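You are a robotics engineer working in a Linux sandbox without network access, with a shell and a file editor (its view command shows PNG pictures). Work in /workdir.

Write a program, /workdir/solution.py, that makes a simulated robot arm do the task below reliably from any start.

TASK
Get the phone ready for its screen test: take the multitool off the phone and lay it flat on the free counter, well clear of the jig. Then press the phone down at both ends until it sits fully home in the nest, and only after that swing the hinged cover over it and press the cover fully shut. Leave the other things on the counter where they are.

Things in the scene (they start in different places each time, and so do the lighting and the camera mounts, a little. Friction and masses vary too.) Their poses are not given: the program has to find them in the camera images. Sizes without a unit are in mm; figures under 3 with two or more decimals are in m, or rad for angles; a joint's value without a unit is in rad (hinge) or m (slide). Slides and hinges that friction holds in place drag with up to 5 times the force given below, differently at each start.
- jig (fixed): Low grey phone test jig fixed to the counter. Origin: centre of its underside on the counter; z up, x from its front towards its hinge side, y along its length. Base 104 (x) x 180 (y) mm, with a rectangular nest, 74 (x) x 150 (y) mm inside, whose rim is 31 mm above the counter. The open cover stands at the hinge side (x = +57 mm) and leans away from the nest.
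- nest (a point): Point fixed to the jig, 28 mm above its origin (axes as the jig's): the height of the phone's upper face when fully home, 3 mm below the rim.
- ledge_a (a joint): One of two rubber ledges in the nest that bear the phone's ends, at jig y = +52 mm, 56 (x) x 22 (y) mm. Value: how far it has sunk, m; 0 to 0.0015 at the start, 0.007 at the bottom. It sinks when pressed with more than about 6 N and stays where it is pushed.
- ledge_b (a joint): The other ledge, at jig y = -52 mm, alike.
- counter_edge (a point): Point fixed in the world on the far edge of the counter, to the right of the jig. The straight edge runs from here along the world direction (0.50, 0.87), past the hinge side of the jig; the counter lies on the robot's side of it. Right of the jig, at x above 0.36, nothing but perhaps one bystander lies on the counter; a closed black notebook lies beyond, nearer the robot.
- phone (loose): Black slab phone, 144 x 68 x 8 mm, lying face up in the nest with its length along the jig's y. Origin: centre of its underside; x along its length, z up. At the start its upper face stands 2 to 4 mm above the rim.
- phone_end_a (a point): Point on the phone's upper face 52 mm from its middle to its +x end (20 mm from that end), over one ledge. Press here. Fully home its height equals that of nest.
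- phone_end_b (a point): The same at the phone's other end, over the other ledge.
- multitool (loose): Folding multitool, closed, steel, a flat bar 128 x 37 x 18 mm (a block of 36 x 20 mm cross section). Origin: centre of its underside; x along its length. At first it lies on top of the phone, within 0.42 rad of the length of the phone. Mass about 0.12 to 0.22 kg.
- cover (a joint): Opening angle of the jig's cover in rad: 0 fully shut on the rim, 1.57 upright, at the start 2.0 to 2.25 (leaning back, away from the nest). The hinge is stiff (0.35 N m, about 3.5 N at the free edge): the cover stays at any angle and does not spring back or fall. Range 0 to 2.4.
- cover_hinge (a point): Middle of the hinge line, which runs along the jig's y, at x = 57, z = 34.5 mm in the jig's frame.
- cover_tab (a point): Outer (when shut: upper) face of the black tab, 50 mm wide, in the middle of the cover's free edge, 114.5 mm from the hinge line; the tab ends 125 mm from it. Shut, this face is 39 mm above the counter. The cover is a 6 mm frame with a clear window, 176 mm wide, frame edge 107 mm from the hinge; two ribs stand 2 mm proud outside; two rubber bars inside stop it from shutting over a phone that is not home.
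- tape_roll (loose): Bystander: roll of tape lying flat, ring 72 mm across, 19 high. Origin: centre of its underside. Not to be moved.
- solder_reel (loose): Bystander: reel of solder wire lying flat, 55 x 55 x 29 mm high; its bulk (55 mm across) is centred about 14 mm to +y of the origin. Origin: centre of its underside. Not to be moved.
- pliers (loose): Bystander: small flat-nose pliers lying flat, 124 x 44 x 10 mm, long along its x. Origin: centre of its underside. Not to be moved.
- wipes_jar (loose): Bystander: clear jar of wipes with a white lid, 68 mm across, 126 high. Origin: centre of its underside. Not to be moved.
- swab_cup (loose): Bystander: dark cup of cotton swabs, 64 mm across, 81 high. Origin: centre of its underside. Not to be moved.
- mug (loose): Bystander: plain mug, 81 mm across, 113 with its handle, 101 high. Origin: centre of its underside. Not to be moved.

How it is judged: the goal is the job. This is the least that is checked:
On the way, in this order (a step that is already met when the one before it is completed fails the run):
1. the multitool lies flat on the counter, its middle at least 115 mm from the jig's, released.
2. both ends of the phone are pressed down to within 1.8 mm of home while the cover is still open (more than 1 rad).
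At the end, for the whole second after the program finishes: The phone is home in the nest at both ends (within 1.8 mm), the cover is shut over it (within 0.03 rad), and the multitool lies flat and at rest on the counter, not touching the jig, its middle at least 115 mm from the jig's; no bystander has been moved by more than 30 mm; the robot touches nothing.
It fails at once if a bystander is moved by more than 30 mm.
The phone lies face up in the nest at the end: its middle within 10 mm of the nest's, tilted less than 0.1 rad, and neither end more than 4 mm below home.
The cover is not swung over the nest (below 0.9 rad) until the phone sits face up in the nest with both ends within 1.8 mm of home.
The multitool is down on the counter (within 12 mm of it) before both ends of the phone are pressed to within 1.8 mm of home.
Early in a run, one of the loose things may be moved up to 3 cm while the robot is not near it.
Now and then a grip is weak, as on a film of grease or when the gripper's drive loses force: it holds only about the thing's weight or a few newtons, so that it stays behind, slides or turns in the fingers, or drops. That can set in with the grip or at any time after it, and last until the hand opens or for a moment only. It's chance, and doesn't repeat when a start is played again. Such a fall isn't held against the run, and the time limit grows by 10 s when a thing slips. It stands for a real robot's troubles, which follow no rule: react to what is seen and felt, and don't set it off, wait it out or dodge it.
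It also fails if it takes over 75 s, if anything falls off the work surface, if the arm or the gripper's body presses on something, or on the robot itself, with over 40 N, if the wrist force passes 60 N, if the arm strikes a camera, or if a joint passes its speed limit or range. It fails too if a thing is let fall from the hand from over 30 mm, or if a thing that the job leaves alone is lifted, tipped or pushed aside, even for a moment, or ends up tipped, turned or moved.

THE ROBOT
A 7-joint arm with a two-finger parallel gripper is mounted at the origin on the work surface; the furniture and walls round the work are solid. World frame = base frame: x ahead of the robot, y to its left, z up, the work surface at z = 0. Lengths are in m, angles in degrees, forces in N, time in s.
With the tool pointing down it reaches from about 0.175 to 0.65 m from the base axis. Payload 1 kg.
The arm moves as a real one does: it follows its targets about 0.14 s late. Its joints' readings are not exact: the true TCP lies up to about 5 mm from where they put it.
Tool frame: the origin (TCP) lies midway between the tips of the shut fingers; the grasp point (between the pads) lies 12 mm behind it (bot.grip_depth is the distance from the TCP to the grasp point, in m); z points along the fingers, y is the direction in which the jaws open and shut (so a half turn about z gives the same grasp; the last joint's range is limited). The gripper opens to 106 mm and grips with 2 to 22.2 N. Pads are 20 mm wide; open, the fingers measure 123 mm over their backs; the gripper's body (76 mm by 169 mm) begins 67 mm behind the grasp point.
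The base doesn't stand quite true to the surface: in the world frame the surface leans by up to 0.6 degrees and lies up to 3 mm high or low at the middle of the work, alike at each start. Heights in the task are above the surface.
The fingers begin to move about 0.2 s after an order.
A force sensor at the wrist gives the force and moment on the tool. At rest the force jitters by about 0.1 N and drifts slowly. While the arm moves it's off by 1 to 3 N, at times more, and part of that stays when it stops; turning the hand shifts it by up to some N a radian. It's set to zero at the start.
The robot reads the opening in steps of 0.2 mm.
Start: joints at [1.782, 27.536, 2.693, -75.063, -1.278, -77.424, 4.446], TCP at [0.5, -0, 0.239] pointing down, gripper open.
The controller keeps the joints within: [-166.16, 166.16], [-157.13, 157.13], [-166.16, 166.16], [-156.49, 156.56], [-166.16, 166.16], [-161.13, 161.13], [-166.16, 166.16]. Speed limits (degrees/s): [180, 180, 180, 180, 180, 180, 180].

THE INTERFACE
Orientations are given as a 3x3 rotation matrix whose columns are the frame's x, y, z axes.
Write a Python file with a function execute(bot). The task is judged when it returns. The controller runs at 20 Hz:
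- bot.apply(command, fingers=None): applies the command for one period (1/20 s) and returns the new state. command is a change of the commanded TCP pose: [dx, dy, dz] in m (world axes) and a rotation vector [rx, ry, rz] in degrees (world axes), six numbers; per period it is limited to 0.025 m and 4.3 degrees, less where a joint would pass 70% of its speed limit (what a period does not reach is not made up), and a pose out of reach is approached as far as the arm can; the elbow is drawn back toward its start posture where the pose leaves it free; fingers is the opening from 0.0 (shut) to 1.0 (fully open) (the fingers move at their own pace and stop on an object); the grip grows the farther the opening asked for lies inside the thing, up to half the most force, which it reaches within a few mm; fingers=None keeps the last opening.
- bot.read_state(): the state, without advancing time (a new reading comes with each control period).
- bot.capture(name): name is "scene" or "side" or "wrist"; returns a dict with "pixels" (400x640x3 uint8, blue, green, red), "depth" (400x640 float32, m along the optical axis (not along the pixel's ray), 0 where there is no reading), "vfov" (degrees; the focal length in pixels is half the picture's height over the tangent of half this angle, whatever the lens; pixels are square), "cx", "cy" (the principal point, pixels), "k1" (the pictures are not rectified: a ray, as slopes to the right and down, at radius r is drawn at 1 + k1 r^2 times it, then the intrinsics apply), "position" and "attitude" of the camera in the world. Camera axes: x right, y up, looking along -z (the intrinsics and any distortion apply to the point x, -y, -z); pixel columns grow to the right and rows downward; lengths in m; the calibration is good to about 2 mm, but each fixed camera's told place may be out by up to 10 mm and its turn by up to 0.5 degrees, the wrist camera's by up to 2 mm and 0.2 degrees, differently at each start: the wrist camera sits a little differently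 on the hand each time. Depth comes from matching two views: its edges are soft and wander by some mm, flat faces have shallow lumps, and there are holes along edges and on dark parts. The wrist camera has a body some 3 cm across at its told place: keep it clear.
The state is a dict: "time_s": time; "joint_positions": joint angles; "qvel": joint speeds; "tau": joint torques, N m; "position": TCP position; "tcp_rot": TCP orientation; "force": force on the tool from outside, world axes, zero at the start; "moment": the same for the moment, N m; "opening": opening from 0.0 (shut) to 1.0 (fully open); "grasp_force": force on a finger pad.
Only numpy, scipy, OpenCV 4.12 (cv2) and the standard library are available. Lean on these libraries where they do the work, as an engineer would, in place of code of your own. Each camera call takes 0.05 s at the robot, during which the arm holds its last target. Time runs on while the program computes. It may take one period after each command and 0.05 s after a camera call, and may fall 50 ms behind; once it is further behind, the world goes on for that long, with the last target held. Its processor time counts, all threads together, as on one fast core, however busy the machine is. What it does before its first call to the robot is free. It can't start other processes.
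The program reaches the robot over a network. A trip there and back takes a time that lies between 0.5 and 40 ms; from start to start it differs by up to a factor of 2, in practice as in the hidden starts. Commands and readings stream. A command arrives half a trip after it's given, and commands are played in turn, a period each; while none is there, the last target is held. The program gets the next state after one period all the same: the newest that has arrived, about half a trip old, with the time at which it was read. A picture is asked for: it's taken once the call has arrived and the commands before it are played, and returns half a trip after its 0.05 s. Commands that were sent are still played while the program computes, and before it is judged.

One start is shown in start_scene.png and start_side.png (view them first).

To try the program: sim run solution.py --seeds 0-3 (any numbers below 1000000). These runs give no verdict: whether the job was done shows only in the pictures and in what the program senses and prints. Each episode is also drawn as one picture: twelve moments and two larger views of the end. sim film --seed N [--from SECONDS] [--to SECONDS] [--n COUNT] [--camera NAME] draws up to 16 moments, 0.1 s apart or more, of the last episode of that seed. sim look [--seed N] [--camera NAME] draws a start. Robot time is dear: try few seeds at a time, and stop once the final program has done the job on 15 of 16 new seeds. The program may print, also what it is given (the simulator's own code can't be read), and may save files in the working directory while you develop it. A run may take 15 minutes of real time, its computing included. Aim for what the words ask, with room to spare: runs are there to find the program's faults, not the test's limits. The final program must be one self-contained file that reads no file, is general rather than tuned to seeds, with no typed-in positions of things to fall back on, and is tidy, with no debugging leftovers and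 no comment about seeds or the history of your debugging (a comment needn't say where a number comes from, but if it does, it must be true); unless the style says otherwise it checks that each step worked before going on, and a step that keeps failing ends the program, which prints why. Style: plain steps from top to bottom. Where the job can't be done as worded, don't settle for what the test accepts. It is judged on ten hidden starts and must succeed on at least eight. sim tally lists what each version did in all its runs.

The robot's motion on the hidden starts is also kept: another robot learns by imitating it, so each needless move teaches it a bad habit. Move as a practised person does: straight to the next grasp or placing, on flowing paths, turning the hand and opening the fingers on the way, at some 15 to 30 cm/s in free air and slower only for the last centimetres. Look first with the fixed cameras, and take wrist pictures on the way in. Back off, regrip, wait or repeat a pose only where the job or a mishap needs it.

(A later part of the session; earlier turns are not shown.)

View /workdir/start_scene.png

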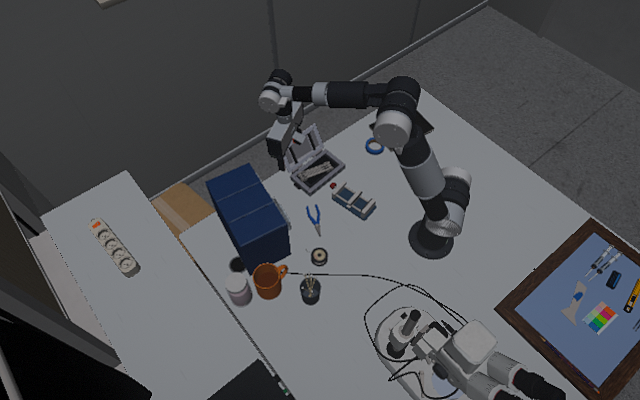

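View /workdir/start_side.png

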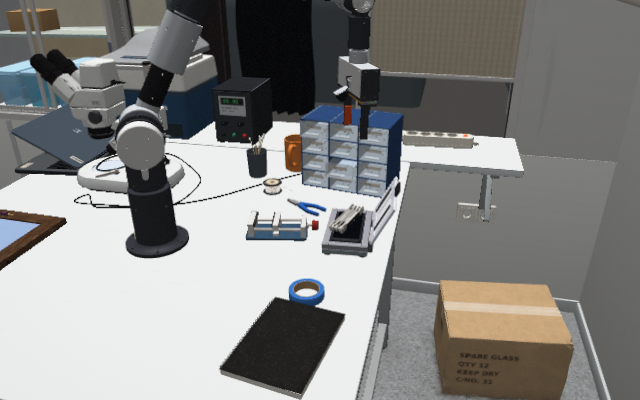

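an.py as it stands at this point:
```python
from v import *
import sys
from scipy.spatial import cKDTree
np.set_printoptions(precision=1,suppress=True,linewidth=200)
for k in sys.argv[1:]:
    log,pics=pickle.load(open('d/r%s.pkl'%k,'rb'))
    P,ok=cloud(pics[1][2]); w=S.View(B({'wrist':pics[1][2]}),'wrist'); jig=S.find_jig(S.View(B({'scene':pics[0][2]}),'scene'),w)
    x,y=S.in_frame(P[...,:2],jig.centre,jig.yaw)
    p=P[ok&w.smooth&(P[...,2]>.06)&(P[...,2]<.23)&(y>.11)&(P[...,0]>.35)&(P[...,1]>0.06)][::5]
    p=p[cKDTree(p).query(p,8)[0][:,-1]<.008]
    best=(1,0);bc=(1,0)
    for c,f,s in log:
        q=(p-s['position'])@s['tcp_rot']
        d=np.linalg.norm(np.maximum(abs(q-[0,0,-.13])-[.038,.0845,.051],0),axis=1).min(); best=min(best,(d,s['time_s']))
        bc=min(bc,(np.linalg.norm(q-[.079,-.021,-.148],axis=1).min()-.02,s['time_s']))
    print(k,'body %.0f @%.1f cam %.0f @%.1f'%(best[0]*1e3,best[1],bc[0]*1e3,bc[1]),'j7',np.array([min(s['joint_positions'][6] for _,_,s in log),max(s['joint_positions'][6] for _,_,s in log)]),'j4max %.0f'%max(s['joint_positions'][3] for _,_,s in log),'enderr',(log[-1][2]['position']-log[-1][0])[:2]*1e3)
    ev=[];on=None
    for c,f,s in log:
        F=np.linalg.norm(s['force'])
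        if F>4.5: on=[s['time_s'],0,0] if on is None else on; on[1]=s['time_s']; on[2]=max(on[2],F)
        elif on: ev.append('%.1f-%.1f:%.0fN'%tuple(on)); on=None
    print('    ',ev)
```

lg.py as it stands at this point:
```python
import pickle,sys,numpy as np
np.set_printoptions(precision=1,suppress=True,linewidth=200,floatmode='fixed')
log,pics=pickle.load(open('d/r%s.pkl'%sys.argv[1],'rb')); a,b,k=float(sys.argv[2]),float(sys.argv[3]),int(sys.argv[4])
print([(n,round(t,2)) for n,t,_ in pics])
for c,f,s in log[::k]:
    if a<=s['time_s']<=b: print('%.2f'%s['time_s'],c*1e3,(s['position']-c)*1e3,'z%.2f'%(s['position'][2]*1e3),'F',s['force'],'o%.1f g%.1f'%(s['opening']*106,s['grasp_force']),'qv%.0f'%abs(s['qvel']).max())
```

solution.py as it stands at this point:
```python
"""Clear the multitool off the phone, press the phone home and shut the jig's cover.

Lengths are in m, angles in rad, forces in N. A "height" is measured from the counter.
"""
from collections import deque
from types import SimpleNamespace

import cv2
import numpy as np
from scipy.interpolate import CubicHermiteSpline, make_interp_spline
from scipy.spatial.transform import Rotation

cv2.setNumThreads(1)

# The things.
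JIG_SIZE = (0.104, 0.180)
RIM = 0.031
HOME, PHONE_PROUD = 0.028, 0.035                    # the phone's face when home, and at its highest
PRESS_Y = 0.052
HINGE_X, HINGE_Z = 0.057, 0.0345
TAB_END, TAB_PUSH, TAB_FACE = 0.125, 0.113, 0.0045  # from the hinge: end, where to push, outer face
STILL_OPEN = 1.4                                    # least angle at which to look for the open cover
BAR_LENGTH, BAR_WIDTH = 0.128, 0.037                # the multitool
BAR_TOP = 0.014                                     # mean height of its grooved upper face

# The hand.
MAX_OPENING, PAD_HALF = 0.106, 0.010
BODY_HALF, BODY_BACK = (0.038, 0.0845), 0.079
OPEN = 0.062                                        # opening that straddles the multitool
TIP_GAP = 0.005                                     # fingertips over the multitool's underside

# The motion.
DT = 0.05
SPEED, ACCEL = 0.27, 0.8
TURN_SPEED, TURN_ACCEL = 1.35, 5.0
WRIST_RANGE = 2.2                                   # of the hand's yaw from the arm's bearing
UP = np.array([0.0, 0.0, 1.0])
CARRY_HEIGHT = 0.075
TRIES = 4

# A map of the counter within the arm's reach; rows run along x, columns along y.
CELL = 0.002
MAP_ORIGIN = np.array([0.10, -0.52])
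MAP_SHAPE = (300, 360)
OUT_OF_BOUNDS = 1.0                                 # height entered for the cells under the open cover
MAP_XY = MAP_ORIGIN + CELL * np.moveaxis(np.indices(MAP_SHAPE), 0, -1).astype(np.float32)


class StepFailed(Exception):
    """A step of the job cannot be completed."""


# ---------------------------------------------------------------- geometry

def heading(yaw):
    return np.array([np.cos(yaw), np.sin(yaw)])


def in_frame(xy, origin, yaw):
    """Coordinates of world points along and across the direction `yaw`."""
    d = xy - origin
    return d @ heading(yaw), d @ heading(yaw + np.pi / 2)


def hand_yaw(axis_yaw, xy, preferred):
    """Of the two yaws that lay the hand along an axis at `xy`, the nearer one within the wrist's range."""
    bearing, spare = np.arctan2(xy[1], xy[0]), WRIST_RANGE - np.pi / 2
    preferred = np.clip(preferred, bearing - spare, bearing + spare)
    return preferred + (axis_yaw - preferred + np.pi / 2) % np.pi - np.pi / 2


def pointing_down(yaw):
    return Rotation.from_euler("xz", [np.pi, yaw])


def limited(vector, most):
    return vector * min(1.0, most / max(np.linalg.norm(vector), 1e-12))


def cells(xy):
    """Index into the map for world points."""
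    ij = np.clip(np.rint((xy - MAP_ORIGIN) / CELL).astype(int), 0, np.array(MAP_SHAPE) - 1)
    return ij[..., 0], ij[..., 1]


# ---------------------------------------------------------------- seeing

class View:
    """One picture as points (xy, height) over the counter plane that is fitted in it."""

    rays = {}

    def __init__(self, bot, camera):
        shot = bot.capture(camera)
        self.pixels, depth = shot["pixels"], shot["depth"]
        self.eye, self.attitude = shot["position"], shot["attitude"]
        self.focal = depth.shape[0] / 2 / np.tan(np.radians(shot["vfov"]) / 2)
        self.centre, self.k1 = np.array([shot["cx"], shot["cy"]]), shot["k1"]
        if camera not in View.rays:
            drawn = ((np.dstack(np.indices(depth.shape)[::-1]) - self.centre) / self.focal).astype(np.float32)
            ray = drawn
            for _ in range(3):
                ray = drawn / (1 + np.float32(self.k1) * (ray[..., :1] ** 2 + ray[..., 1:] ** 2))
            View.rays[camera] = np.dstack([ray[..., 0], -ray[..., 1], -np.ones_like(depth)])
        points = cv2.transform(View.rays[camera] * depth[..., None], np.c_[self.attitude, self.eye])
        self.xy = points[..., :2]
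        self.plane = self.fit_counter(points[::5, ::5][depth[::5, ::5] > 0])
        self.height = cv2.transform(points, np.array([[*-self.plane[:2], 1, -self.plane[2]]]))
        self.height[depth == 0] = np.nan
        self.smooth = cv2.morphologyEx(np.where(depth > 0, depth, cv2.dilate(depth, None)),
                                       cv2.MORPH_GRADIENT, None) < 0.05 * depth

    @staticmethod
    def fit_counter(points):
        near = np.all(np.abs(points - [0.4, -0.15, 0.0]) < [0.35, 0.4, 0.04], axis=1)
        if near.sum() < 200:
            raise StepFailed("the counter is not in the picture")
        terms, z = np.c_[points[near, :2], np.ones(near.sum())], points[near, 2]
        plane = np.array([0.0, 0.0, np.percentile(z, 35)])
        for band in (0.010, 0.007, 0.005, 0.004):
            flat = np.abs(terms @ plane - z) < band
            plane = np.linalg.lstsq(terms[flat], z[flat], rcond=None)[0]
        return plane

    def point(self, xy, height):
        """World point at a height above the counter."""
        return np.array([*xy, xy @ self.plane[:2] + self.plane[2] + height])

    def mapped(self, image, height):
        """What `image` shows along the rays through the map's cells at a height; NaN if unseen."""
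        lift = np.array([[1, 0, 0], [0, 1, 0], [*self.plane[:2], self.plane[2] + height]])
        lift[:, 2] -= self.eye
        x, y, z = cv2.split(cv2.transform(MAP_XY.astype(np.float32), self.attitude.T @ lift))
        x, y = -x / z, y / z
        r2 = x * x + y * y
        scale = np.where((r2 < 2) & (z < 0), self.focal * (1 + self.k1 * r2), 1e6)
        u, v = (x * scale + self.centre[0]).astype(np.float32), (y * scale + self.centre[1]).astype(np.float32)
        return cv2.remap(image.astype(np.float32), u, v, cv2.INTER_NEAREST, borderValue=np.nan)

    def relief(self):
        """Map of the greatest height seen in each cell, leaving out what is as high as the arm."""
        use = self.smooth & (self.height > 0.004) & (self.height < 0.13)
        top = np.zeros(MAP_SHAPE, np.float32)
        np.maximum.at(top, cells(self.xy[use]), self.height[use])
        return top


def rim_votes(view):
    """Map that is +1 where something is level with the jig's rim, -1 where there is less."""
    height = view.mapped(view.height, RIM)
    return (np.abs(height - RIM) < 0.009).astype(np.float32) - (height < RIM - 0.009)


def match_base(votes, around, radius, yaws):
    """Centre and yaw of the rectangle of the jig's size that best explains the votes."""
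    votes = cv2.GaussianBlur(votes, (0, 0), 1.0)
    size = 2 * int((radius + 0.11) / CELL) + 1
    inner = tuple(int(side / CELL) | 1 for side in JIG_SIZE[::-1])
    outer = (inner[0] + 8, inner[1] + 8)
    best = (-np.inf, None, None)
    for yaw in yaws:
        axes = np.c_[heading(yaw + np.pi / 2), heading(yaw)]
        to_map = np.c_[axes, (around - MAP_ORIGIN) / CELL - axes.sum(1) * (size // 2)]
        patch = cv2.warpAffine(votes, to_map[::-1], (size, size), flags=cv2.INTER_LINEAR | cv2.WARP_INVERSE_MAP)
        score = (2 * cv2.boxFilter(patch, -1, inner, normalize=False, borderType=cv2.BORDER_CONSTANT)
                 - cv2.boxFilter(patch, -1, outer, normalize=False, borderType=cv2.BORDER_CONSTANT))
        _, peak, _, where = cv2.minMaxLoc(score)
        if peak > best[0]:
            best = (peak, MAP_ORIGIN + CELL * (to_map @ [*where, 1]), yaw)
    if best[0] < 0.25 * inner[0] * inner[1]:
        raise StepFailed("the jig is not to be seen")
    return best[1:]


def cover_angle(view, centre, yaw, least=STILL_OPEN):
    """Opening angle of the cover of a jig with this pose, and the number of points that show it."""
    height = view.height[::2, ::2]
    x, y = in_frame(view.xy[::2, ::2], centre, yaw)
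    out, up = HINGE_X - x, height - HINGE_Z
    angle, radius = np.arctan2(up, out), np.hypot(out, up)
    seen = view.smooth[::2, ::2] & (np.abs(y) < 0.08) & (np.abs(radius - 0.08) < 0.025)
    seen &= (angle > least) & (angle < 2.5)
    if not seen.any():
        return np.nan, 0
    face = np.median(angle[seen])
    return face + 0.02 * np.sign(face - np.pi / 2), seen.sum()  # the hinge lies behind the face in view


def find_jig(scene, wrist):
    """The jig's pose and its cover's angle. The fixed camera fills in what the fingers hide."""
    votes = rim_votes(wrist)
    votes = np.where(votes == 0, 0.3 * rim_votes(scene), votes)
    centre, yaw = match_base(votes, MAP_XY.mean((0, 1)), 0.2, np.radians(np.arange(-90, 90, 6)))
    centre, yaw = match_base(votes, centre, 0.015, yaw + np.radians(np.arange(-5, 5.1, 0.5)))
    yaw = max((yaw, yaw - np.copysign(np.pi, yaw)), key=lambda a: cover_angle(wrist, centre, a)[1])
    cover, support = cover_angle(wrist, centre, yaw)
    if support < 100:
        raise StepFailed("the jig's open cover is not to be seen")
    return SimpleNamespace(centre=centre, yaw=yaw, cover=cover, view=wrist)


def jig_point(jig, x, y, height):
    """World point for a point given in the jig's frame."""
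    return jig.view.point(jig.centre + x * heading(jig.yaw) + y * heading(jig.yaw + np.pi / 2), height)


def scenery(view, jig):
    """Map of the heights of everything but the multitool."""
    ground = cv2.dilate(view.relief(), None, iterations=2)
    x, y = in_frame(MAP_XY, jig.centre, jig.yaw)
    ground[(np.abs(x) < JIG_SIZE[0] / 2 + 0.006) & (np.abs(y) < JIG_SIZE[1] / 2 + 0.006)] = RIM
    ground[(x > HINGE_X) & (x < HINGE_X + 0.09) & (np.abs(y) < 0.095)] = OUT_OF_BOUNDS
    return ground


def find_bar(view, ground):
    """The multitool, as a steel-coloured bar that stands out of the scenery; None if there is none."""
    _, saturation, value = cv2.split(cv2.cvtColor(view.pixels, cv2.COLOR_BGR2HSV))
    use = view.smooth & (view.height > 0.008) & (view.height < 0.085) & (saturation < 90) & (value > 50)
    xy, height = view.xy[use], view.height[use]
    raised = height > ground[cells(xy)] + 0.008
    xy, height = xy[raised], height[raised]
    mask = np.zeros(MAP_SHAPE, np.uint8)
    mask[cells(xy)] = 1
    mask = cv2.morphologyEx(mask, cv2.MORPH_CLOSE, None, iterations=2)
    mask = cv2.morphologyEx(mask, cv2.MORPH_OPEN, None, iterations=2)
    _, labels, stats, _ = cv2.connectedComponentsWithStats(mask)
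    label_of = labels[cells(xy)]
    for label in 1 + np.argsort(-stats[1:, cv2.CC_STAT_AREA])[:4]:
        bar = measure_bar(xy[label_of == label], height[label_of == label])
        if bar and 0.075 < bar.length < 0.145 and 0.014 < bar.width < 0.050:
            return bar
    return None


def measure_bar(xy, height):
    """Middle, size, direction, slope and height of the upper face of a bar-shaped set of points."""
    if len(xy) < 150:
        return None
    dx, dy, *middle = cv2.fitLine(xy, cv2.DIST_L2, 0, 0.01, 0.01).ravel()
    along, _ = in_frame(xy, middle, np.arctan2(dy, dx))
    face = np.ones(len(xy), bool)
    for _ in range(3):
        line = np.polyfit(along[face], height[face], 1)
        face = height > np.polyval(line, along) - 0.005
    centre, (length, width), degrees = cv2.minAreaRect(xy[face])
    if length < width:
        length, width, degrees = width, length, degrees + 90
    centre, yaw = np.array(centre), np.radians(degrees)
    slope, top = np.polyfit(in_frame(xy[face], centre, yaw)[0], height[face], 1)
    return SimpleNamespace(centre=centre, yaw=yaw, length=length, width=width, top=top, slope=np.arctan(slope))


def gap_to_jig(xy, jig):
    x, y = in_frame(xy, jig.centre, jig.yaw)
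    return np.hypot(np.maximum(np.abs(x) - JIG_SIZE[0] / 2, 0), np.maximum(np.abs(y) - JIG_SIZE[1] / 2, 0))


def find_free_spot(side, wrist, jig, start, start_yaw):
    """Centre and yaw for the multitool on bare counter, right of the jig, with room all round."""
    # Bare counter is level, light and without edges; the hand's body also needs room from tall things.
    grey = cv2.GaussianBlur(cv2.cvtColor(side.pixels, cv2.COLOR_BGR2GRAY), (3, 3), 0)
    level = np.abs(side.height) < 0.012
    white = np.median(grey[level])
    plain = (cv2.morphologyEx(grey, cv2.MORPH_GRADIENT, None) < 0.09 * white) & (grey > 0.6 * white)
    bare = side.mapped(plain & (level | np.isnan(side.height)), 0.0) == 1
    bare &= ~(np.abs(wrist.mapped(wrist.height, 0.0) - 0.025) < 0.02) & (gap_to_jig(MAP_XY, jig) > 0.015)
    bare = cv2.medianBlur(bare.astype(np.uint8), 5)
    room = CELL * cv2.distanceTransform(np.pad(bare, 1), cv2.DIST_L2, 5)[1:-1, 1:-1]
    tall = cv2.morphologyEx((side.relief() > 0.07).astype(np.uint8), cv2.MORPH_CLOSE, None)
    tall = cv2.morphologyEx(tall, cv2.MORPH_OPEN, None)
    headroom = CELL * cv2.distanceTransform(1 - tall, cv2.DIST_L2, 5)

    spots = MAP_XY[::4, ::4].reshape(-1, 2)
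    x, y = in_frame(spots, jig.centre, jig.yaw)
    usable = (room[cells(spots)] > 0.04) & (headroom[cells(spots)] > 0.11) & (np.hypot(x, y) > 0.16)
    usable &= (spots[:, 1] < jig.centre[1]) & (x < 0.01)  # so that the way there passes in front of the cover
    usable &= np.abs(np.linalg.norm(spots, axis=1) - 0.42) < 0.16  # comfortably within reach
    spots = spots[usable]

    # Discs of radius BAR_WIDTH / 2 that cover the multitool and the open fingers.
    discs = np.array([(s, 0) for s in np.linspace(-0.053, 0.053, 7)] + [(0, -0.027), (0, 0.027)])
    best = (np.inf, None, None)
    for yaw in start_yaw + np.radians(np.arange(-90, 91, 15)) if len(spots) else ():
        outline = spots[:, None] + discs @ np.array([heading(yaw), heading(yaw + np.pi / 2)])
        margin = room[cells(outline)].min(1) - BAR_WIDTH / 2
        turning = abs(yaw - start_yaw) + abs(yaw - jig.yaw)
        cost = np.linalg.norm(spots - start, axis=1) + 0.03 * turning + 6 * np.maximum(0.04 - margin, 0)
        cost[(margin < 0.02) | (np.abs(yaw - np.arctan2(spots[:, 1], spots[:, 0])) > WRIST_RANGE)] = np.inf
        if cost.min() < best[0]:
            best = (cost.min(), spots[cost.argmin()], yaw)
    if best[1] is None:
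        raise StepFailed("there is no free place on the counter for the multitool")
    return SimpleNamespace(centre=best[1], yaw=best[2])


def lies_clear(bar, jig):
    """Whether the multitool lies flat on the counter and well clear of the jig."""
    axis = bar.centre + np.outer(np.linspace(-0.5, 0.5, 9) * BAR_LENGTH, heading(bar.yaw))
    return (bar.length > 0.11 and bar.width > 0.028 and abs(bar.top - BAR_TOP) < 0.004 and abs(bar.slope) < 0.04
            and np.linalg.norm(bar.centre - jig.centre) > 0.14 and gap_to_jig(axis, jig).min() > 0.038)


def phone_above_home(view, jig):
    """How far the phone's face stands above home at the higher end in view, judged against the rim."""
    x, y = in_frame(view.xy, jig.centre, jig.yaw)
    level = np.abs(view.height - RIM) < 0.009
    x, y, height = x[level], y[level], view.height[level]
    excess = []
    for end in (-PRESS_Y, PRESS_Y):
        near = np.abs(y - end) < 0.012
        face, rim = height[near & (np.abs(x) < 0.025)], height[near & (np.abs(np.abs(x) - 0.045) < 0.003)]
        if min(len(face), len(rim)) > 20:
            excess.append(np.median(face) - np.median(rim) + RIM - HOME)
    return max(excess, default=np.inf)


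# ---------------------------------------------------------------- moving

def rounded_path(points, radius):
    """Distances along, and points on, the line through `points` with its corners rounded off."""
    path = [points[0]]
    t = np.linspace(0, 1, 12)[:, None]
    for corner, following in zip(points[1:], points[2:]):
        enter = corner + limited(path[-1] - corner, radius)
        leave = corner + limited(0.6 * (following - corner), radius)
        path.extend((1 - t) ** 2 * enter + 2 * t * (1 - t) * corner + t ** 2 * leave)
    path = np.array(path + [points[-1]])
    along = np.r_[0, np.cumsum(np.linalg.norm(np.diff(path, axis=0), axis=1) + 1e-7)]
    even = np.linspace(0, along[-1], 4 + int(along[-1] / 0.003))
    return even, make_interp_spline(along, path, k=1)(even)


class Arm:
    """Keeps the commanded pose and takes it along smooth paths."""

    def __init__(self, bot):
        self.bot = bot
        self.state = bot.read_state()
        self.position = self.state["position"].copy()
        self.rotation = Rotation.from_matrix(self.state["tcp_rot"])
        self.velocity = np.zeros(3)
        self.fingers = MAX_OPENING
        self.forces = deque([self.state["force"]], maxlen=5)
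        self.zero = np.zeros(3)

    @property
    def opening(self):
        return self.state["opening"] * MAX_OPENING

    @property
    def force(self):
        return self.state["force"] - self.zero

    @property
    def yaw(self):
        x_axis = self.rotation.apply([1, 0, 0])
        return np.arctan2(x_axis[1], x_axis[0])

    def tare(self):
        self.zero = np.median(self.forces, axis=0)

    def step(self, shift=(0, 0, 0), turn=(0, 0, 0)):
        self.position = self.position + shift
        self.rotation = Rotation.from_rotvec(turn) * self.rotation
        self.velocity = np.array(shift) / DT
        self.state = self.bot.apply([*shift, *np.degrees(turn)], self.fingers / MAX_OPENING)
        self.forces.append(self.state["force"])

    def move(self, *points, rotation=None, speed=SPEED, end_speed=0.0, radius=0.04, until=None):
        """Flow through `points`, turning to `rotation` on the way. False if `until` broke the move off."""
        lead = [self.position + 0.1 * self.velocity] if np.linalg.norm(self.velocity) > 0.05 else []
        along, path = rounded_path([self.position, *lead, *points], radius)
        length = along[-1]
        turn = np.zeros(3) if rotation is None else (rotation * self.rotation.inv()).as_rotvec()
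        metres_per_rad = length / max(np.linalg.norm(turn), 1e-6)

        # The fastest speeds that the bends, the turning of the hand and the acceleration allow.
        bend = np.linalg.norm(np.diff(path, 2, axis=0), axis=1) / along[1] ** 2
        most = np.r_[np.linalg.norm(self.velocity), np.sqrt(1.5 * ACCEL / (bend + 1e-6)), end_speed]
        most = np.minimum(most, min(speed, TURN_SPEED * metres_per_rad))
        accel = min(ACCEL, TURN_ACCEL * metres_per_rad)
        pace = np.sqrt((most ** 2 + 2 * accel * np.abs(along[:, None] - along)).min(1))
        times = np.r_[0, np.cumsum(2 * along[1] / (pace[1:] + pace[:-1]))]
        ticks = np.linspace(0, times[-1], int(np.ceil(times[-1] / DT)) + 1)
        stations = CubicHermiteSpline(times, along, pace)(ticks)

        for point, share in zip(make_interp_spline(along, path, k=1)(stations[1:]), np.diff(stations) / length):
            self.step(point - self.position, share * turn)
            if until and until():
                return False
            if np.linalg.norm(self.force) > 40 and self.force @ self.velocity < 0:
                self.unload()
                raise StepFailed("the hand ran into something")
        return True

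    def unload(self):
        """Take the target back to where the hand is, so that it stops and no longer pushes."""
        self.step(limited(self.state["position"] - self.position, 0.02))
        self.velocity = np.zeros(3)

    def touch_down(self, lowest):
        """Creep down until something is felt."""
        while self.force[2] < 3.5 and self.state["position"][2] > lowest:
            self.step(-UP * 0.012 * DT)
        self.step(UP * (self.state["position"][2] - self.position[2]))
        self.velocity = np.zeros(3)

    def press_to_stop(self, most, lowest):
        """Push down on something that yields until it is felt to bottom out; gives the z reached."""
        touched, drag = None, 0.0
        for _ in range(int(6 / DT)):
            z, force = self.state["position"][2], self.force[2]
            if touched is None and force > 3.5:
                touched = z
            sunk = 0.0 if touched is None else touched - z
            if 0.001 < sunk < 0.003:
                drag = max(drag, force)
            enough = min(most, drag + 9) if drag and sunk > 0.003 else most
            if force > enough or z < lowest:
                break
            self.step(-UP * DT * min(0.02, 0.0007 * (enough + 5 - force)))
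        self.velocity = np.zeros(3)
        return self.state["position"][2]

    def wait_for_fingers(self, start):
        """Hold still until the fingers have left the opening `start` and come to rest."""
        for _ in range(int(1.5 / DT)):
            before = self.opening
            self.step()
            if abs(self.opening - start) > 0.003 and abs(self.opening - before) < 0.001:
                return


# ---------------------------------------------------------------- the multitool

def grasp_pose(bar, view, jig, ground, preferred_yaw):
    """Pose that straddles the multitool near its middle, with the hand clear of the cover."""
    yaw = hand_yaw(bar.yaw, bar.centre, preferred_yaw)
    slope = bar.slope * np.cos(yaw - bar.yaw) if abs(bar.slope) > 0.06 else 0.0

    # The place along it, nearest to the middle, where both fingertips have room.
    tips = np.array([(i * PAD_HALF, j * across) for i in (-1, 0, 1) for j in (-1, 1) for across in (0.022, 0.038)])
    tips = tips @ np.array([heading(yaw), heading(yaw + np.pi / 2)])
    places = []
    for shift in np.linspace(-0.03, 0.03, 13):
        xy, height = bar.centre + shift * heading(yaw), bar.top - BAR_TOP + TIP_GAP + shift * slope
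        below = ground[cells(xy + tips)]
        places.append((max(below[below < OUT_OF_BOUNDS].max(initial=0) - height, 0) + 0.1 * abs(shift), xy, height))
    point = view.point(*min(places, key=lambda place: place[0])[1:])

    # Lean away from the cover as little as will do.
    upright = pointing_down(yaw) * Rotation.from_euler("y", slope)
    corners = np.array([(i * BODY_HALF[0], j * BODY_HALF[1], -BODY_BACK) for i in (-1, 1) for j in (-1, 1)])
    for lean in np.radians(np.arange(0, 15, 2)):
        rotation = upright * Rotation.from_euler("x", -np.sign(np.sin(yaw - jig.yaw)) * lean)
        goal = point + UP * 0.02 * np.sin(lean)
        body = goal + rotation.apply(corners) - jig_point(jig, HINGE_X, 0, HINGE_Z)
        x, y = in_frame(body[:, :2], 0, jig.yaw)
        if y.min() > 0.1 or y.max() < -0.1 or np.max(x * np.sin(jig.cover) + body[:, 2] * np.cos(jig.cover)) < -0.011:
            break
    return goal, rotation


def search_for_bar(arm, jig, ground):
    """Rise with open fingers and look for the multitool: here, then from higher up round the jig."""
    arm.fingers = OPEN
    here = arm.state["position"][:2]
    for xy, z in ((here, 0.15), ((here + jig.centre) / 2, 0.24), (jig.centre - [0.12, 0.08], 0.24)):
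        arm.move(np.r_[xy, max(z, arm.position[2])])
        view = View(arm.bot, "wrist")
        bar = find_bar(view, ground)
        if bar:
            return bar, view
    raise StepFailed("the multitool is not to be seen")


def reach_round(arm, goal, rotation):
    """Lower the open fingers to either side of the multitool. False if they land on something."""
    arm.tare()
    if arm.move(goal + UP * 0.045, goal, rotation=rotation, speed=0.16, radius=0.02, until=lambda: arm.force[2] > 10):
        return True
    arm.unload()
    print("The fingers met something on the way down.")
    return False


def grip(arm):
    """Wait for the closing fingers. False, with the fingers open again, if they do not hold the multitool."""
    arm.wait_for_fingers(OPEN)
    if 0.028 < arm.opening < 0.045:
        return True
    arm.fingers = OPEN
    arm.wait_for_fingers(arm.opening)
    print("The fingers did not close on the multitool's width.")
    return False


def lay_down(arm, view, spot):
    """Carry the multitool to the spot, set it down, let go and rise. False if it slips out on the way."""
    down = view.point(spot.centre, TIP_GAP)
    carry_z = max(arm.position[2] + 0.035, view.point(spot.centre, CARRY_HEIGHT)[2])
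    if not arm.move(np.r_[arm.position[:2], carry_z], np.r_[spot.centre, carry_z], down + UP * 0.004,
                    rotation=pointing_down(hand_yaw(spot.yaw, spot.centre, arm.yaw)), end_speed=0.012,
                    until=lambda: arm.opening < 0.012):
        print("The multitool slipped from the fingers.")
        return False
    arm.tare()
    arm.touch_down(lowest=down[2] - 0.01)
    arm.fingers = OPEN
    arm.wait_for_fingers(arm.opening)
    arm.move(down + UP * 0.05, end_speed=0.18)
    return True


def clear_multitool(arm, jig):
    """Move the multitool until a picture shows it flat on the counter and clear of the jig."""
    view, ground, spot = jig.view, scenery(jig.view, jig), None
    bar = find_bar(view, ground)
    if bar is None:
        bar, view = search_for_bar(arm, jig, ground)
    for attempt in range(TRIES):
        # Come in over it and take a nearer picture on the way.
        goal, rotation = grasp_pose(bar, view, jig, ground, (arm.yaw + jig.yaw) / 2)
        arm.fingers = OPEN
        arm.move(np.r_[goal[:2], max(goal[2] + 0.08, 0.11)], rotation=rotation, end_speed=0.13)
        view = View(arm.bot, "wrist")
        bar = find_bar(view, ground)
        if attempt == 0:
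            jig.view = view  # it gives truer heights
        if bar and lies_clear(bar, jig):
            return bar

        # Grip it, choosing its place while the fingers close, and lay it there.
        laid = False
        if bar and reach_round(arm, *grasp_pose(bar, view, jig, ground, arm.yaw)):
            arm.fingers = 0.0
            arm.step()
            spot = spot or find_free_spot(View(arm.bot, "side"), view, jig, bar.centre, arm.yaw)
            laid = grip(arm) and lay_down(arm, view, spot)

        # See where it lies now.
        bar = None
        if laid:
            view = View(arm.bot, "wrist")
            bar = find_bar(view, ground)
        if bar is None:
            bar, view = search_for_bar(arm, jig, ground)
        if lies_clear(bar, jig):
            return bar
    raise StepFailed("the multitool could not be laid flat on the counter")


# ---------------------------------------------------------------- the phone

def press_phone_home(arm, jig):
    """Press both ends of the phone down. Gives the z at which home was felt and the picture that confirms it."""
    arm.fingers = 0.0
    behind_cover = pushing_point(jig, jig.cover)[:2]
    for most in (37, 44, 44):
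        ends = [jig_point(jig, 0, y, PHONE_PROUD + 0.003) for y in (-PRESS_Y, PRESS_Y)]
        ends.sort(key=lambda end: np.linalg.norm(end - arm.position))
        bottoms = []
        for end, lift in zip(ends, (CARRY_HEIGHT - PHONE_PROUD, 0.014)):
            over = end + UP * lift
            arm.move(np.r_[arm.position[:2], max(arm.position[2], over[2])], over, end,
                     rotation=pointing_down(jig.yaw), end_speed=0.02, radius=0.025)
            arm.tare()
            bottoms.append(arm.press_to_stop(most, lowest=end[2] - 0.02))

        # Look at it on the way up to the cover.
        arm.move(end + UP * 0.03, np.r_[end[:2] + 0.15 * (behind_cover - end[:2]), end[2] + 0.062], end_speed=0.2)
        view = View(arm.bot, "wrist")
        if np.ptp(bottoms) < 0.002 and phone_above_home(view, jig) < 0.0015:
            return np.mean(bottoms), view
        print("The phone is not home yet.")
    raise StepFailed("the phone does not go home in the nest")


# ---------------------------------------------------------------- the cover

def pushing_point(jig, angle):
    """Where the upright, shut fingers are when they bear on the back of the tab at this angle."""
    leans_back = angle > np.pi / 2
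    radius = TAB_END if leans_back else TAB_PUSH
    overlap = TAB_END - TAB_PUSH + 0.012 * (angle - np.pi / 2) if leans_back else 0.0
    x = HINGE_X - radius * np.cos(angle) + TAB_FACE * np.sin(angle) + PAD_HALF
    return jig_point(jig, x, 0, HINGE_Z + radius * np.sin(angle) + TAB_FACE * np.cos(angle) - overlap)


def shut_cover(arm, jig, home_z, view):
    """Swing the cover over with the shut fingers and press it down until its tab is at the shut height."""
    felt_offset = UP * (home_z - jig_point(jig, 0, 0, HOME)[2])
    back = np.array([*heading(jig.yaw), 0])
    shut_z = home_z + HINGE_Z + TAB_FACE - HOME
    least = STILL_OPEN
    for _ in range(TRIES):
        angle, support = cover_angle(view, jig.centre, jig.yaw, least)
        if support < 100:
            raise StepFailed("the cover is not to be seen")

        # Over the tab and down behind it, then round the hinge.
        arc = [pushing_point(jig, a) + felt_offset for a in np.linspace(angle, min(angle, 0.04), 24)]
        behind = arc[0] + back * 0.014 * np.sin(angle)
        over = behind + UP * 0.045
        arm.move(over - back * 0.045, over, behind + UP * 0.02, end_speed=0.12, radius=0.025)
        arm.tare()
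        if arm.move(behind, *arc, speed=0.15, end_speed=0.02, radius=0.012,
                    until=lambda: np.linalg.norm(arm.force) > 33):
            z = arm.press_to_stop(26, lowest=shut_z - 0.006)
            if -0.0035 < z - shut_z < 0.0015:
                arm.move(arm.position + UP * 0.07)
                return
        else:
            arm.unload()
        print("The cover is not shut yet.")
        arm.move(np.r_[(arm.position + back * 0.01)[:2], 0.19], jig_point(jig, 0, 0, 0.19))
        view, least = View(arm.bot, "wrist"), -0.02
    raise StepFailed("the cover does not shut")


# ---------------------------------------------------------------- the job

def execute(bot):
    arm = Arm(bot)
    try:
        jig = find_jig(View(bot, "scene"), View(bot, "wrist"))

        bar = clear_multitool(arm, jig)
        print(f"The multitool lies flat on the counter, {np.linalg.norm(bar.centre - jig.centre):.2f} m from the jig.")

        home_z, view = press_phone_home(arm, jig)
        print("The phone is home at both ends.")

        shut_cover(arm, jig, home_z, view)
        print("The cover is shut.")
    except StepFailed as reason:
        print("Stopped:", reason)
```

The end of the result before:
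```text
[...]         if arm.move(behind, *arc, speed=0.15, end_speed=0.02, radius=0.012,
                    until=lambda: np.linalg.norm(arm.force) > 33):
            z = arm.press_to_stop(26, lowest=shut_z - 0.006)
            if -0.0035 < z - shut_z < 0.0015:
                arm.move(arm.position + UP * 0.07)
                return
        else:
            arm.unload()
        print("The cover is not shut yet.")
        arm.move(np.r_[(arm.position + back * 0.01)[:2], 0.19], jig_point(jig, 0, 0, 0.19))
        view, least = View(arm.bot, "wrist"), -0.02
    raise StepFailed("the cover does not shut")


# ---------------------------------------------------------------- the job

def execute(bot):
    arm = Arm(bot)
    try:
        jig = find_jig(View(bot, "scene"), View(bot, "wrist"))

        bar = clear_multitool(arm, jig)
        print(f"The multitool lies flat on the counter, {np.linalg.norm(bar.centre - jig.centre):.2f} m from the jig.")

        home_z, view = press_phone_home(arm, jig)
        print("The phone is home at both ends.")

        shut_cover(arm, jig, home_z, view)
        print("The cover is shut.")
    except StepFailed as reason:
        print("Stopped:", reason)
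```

```bash
cd /workdir; python3 - <<'E'
s=open('solution.py').read()
def rep(a,b):
    global s
    assert s.count(a)==1,a
    s=s.replace(a,b)
rep('''    def touch_down(self, lowest):
        """Creep down until something is felt."""
        while self.force[2] < 3.5 and self.state["position"][2] > lowest:
            self.step(-UP * 0.012 * DT)
        self.step(UP * (self.state["position"][2] - self.position[2]))
''','''    def touch_down(self, expected_z, until):
        """Go down, ever slower and more alert towards `expected_z`, until something is felt."""
        for _ in range(int(3 / DT)):
            gap = self.state["position"][2] - expected_z
            if self.force[2] > (3.5 if gap < 0.008 else 10) or gap < -0.01 or until():
                break
            self.step(-UP * DT * np.clip(6 * (self.position[2] - expected_z - 0.001), 0.012, 0.05))
        self.step(UP * (self.state["position"][2] - self.position[2]))
''')
rep('''    down = view.point(spot.centre, TIP_GAP)
''','''    def lost():
        return arm.opening < 0.026

    down = view.point(spot.centre, TIP_GAP)
''')
rep('''down + UP * 0.004,
                    rotation=pointing_down(hand_yaw(spot.yaw, spot.centre, arm.yaw)), end_speed=0.012,
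                    until=lambda: arm.opening < 0.012):
''','''down + UP * 0.02,
                    rotation=pointing_down(hand_yaw(spot.yaw, spot.centre, arm.yaw)), end_speed=0.05, until=lost):
        arm.velocity[2] = max(arm.velocity[2], 0)  # do not coast on down after it
''')
rep("arm.touch_down(lowest=down[2] - 0.01)","arm.touch_down(down[2], until=lost)")
open('solution.py','w').write(s)
E
cat > hook.txt <<'E'

def HOOK(w,c,f):
    if not w.log: w.p0=None; w.n=0; w.d=[0.06,0.045,0.07,0.05,0.055,0.065][int(abs(w.pics[0][2]['position'][0])*1e7)%6]; print('DBG inject at',w.d); return c,f
    s=w.log[-1][2]
    if w.p0 is None and f==0 and s['grasp_force']>5: w.p0=w.cmd.copy()
    if w.p0 is not None and np.linalg.norm((w.cmd-w.p0)[:2])>.1 and w.cmd[2]<w.d and w.n<2: w.n+=1; return c,0.40
    return c,f
E
./go 4-6 hook.txt;  python3 an.py 61839 27784 42648; python3 lg.py 61839 3.5 5.6 1
```

```text
seed 4: ran (14.54 s, 0.05 s of it while the program computed)
  peaks (forces smoothed over 0.04 s; joint_speed as a share of its limit): {'wrist_N': 30.16, 'joint_speed': 0.45}
  printed:
    DBG inject at 0.065
    The multitool lies flat on the counter, 0.24 m from the jig.
    The phone is home at both ends.
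    The cover is shut.
    LOG 61839 t=13.2
seed 5: ran (14.75 s, 0.06 s of it while the program computed)
  peaks (forces smoothed over 0.04 s; joint_speed as a share of its limit): {'wrist_N': 30.57, 'joint_speed': 0.4}
  printed:
    DBG inject at 0.06
    The multitool lies flat on the counter, 0.25 m from the jig.
    The phone is home at both ends.
    The cover is shut.
    LOG 27784 t=13.4
seed 6: ran (15.6 s, 0.05 s of it while the program computed)
  peaks (forces smoothed over 0.04 s; joint_speed as a share of its limit): {'wrist_N': 30.95, 'joint_speed': 0.51}
  printed:
    DBG inject at 0.06
    The multitool lies flat on the counter, 0.21 m from the jig.
    The phone is home at both ends.
    The cover is shut.
    LOG 42648 t=14.3
seed 4 drawn, picture: /workdir/pics/film_30_4.png
seed 5 drawn, picture: /workdir/pics/film_30_5.png
seed 6 drawn, picture: /workdir/pics/film_30_6.png
3 run
61839 body 66 @8.4 cam 107 @2.1 j7 [-52.1  41.3] j4max -59 enderr [ 1.  -1.3]
     ['6.0-6.7:25N', '7.6-8.5:23N', '10.1-12.8:31N']
27784 body 40 @8.6 cam 58 @1.9 j7 [-36.5  37.9] j4max -61 enderr [ 1.  -1.1]
     ['4.0-4.0:7N', '6.0-6.8:27N', '7.8-8.7:23N', '10.3-13.1:31N']
42648 body 97 @0.8 cam 133 @9.6 j7 [-24.8  59. ] j4max -54 enderr [ 0.6 -3.8]
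     ['6.5-7.4:22N', '8.6-9.6:23N', '11.3-11.4:9N', '11.5-13.9:31N']
[('scene', 0.06), ('wrist', 0.12), ('wrist', 1.09), ('side', 1.86), ('wrist', 4.37), ('wrist', 8.83)]
3.51 [ 228.4 -167.9   46.3] [16.0  1.0 20.2] z66.55 F [-0.4  0.2  0.0] o35.4 g11.1 qv25
3.56 [ 228.0 -168.0   37.2] [11.2 -0.7 24.6] z61.74 F [ 0.3  0.1 -0.1] o35.4 g11.1 qv30
3.61 [ 228.0 -168.0   29.8] [ 7.7 -2.2 25.3] z55.03 F [ 0.5  1.6 -0.5] o35.4 g11.1 qv34
3.66 [ 228.0 -168.0   24.3] [ 5.5 -3.1 22.9] z47.27 F [-0.2  0.6 -0.9] o39.0 g0.0 qv34
3.71 [ 228.0 -168.0   20.9] [ 4.6 -3.4 18.8] z39.67 F [0.3 0.4 0.4] o41.2 g0.0 qv29
3.76 [ 228.0 -168.0   18.4] [ 4.0 -3.4 14.8] z33.14 F [ 0.2  1.0 -0.3] o37.1 g0.0 qv23
3.81 [ 228.0 -168.0   15.9] [ 3.6 -3.4 12.3] z28.21 F [ 0.1 -0.2 -0.2] o25.9 g0.0 qv17
3.86 [ 228.0 -168.0   28.2] [ 3.7 -3.6 -3.7] z24.53 F [ 0.5  0.2 -0.2] o12.2 g0.0 qv14
3.91 [ 228.0 -168.0   28.2] [ 2.5 -2.9 -5.8] z22.43 F [ 0.4 -0.2 -2.6] o4.2 g0.0 qv9
3.96 [ 228.0 -168.0   28.2] [ 0.9 -1.3 -3.5] z24.72 F [-0.4  0.4 -0.7] o1.6 g0.0 qv14
4.01 [ 228.0 -168.0   28.2] [ 1.2 -1.8 -0.5] z27.71 F [ 0.2 -0.1  0.3] o0.5 g0.0 qv5
4.06 [ 228.0 -168.0   28.2] [ 1.4 -2.2  0.3] z28.50 F [ 0.7  0.1 -0.3] o0.5 g0.0 qv4
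4.11 [ 228.0 -168.0   29.1] [ 0.8 -1.5 -0.3] z28.77 F [ 0.2  0.2 -0.1] o5.3 g0.0 qv3
4.16 [ 228.0 -168.0   31.8] [ 0.4 -1.4 -2.9] z28.91 F [ 0.2 -0.1 -0.1] o16.9 g0.0 qv2
4.21 [ 228.0 -168.0   36.4] [-0.0 -1.2 -7.0] z29.36 F [ 0.8 -0.1 -0.5] o30.6 g0.0 qv7
4.26 [ 228.0 -168.0   42.8] [ -0.4  -0.9 -11.7] z31.06 F [ 0.6  0.0 -1.1] o45.1 g0.0 qv12
4.31 [ 228.0 -168.0   50.9] [ -0.7  -0.9 -16.5] z34.39 F [ 0.2 -0.4 -1.0] o56.0 g0.0 qv18
4.42 [ 228.0 -168.0   59.3] [  0.3  -1.4 -13.1] z46.26 F [0.4 0.4 1.2] o61.3 g0.0 qv16
4.47 [ 228.0 -168.0   66.3] [  0.5  -1.7 -16.1] z50.23 F [ 0.7  0.1 -0.8] o61.8 g0.0 qv22
4.52 [ 228.0 -168.0   71.3] [ -0.8  -0.7 -16.2] z55.09 F [-0.2  1.0 -1.0] o62.0 g0.0 qv28
4.57 [ 230.2 -167.6   73.8] [ -2.6  -1.3 -12.2] z61.65 F [-0.0  1.6 -0.1] o62.0 g0.0 qv28
4.62 [ 234.9 -166.7   74.8] [-6.4 -2.8 -7.5] z67.31 F [0.5 0.2 0.0] o57.1 g0.0 qv28
4.67 [ 241.7 -165.4   75.4] [-12.1  -3.7  -4.1] z71.25 F [0.1 0.5 0.0] o45.6 g0.0 qv31
4.72 [ 250.5 -163.7   75.6] [-18.1  -4.6  -1.9] z73.65 F [-0.2  0.1 -0.3] o31.8 g0.0 qv38
4.77 [ 261.2 -161.7   75.6] [-23.7  -5.7  -0.3] z75.28 F [ 0.0 -0.9  0.7] o17.3 g0.0 qv47
4.82 [ 273.8 -159.4   75.6] [-29.0  -7.0   0.8] z76.43 F [ 0.1 -0.1  1.5] o6.2 g0.0 qv56
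4.87 [ 286.9 -156.9   75.6] [-33.1  -7.8   1.2] z76.76 F [0.7 1.7 1.3] o2.2 g0.0 qv67
4.92 [ 300.1 -154.4   75.6] [-35.5  -8.2   1.3] z76.86 F [0.0 1.3 0.5] o0.8 g0.0 qv74
4.97 [ 313.3 -151.9   75.6] [-36.4  -8.5   1.3] z76.90 F [-1.0  0.9 -0.2] o0.5 g0.0 qv78
5.02 [ 326.4 -149.4   75.6] [-36.7  -8.6   1.2] z76.84 F [ 0.5  0.5 -0.2] o0.5 g0.0 qv79
5.07 [ 339.6 -146.9   75.6] [-37.0  -8.5   1.1] z76.73 F [-0.3  2.0 -1.0] o0.5 g0.0 qv80
5.12 [ 352.8 -144.4   75.6] [-37.2  -8.5   1.0] z76.60 F [ 0.4  0.1 -0.9] o0.5 g0.0 qv79
5.17 [ 365.9 -141.9   75.6] [-37.3  -8.4   0.9] z76.46 F [ 0.9  1.1 -0.6] o0.5 g0.0 qv79
5.22 [ 379.1 -139.5   75.6] [-37.4  -8.3   0.7] z76.32 F [ 1.2  0.4 -0.7] o0.5 g0.0 qv78
5.27 [ 391.5 -137.1   75.6] [-36.7  -8.1   0.6] z76.17 F [1.1 0.2 0.4] o0.5 g0.0 qv78
5.32 [ 402.0 -135.1   75.4] [-34.2  -7.5   0.6] z76.00 F [0.5 0.7 0.5] o0.5 g0.0 qv75
5.37 [ 410.4 -133.5   73.7] [-29.8  -6.5   2.0] z75.75 F [-0.9  1.5  0.1] o0.5 g0.0 qv70
5.42 [ 416.8 -132.3   69.7] [-24.4  -5.3   5.6] z75.32 F [ 0.2  1.3 -0.3] o0.5 g0.0 qv62
5.47 [ 421.0 -131.5   63.7] [-18.5  -4.1  10.5] z74.18 F [0.3 0.7 0.0] o0.5 g0.0 qv53
5.52 [ 423.0 -131.2   55.3] [-12.5  -3.3  16.3] z71.64 F [ 1.3  1.5 -0.3] o0.5 g0.0 qv45
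5.57 [ 423.2 -131.1   47.4] [-7.2 -2.7 19.8] z67.24 F [1.2 1.6 1.2] o0.5 g0.0 qv40
```

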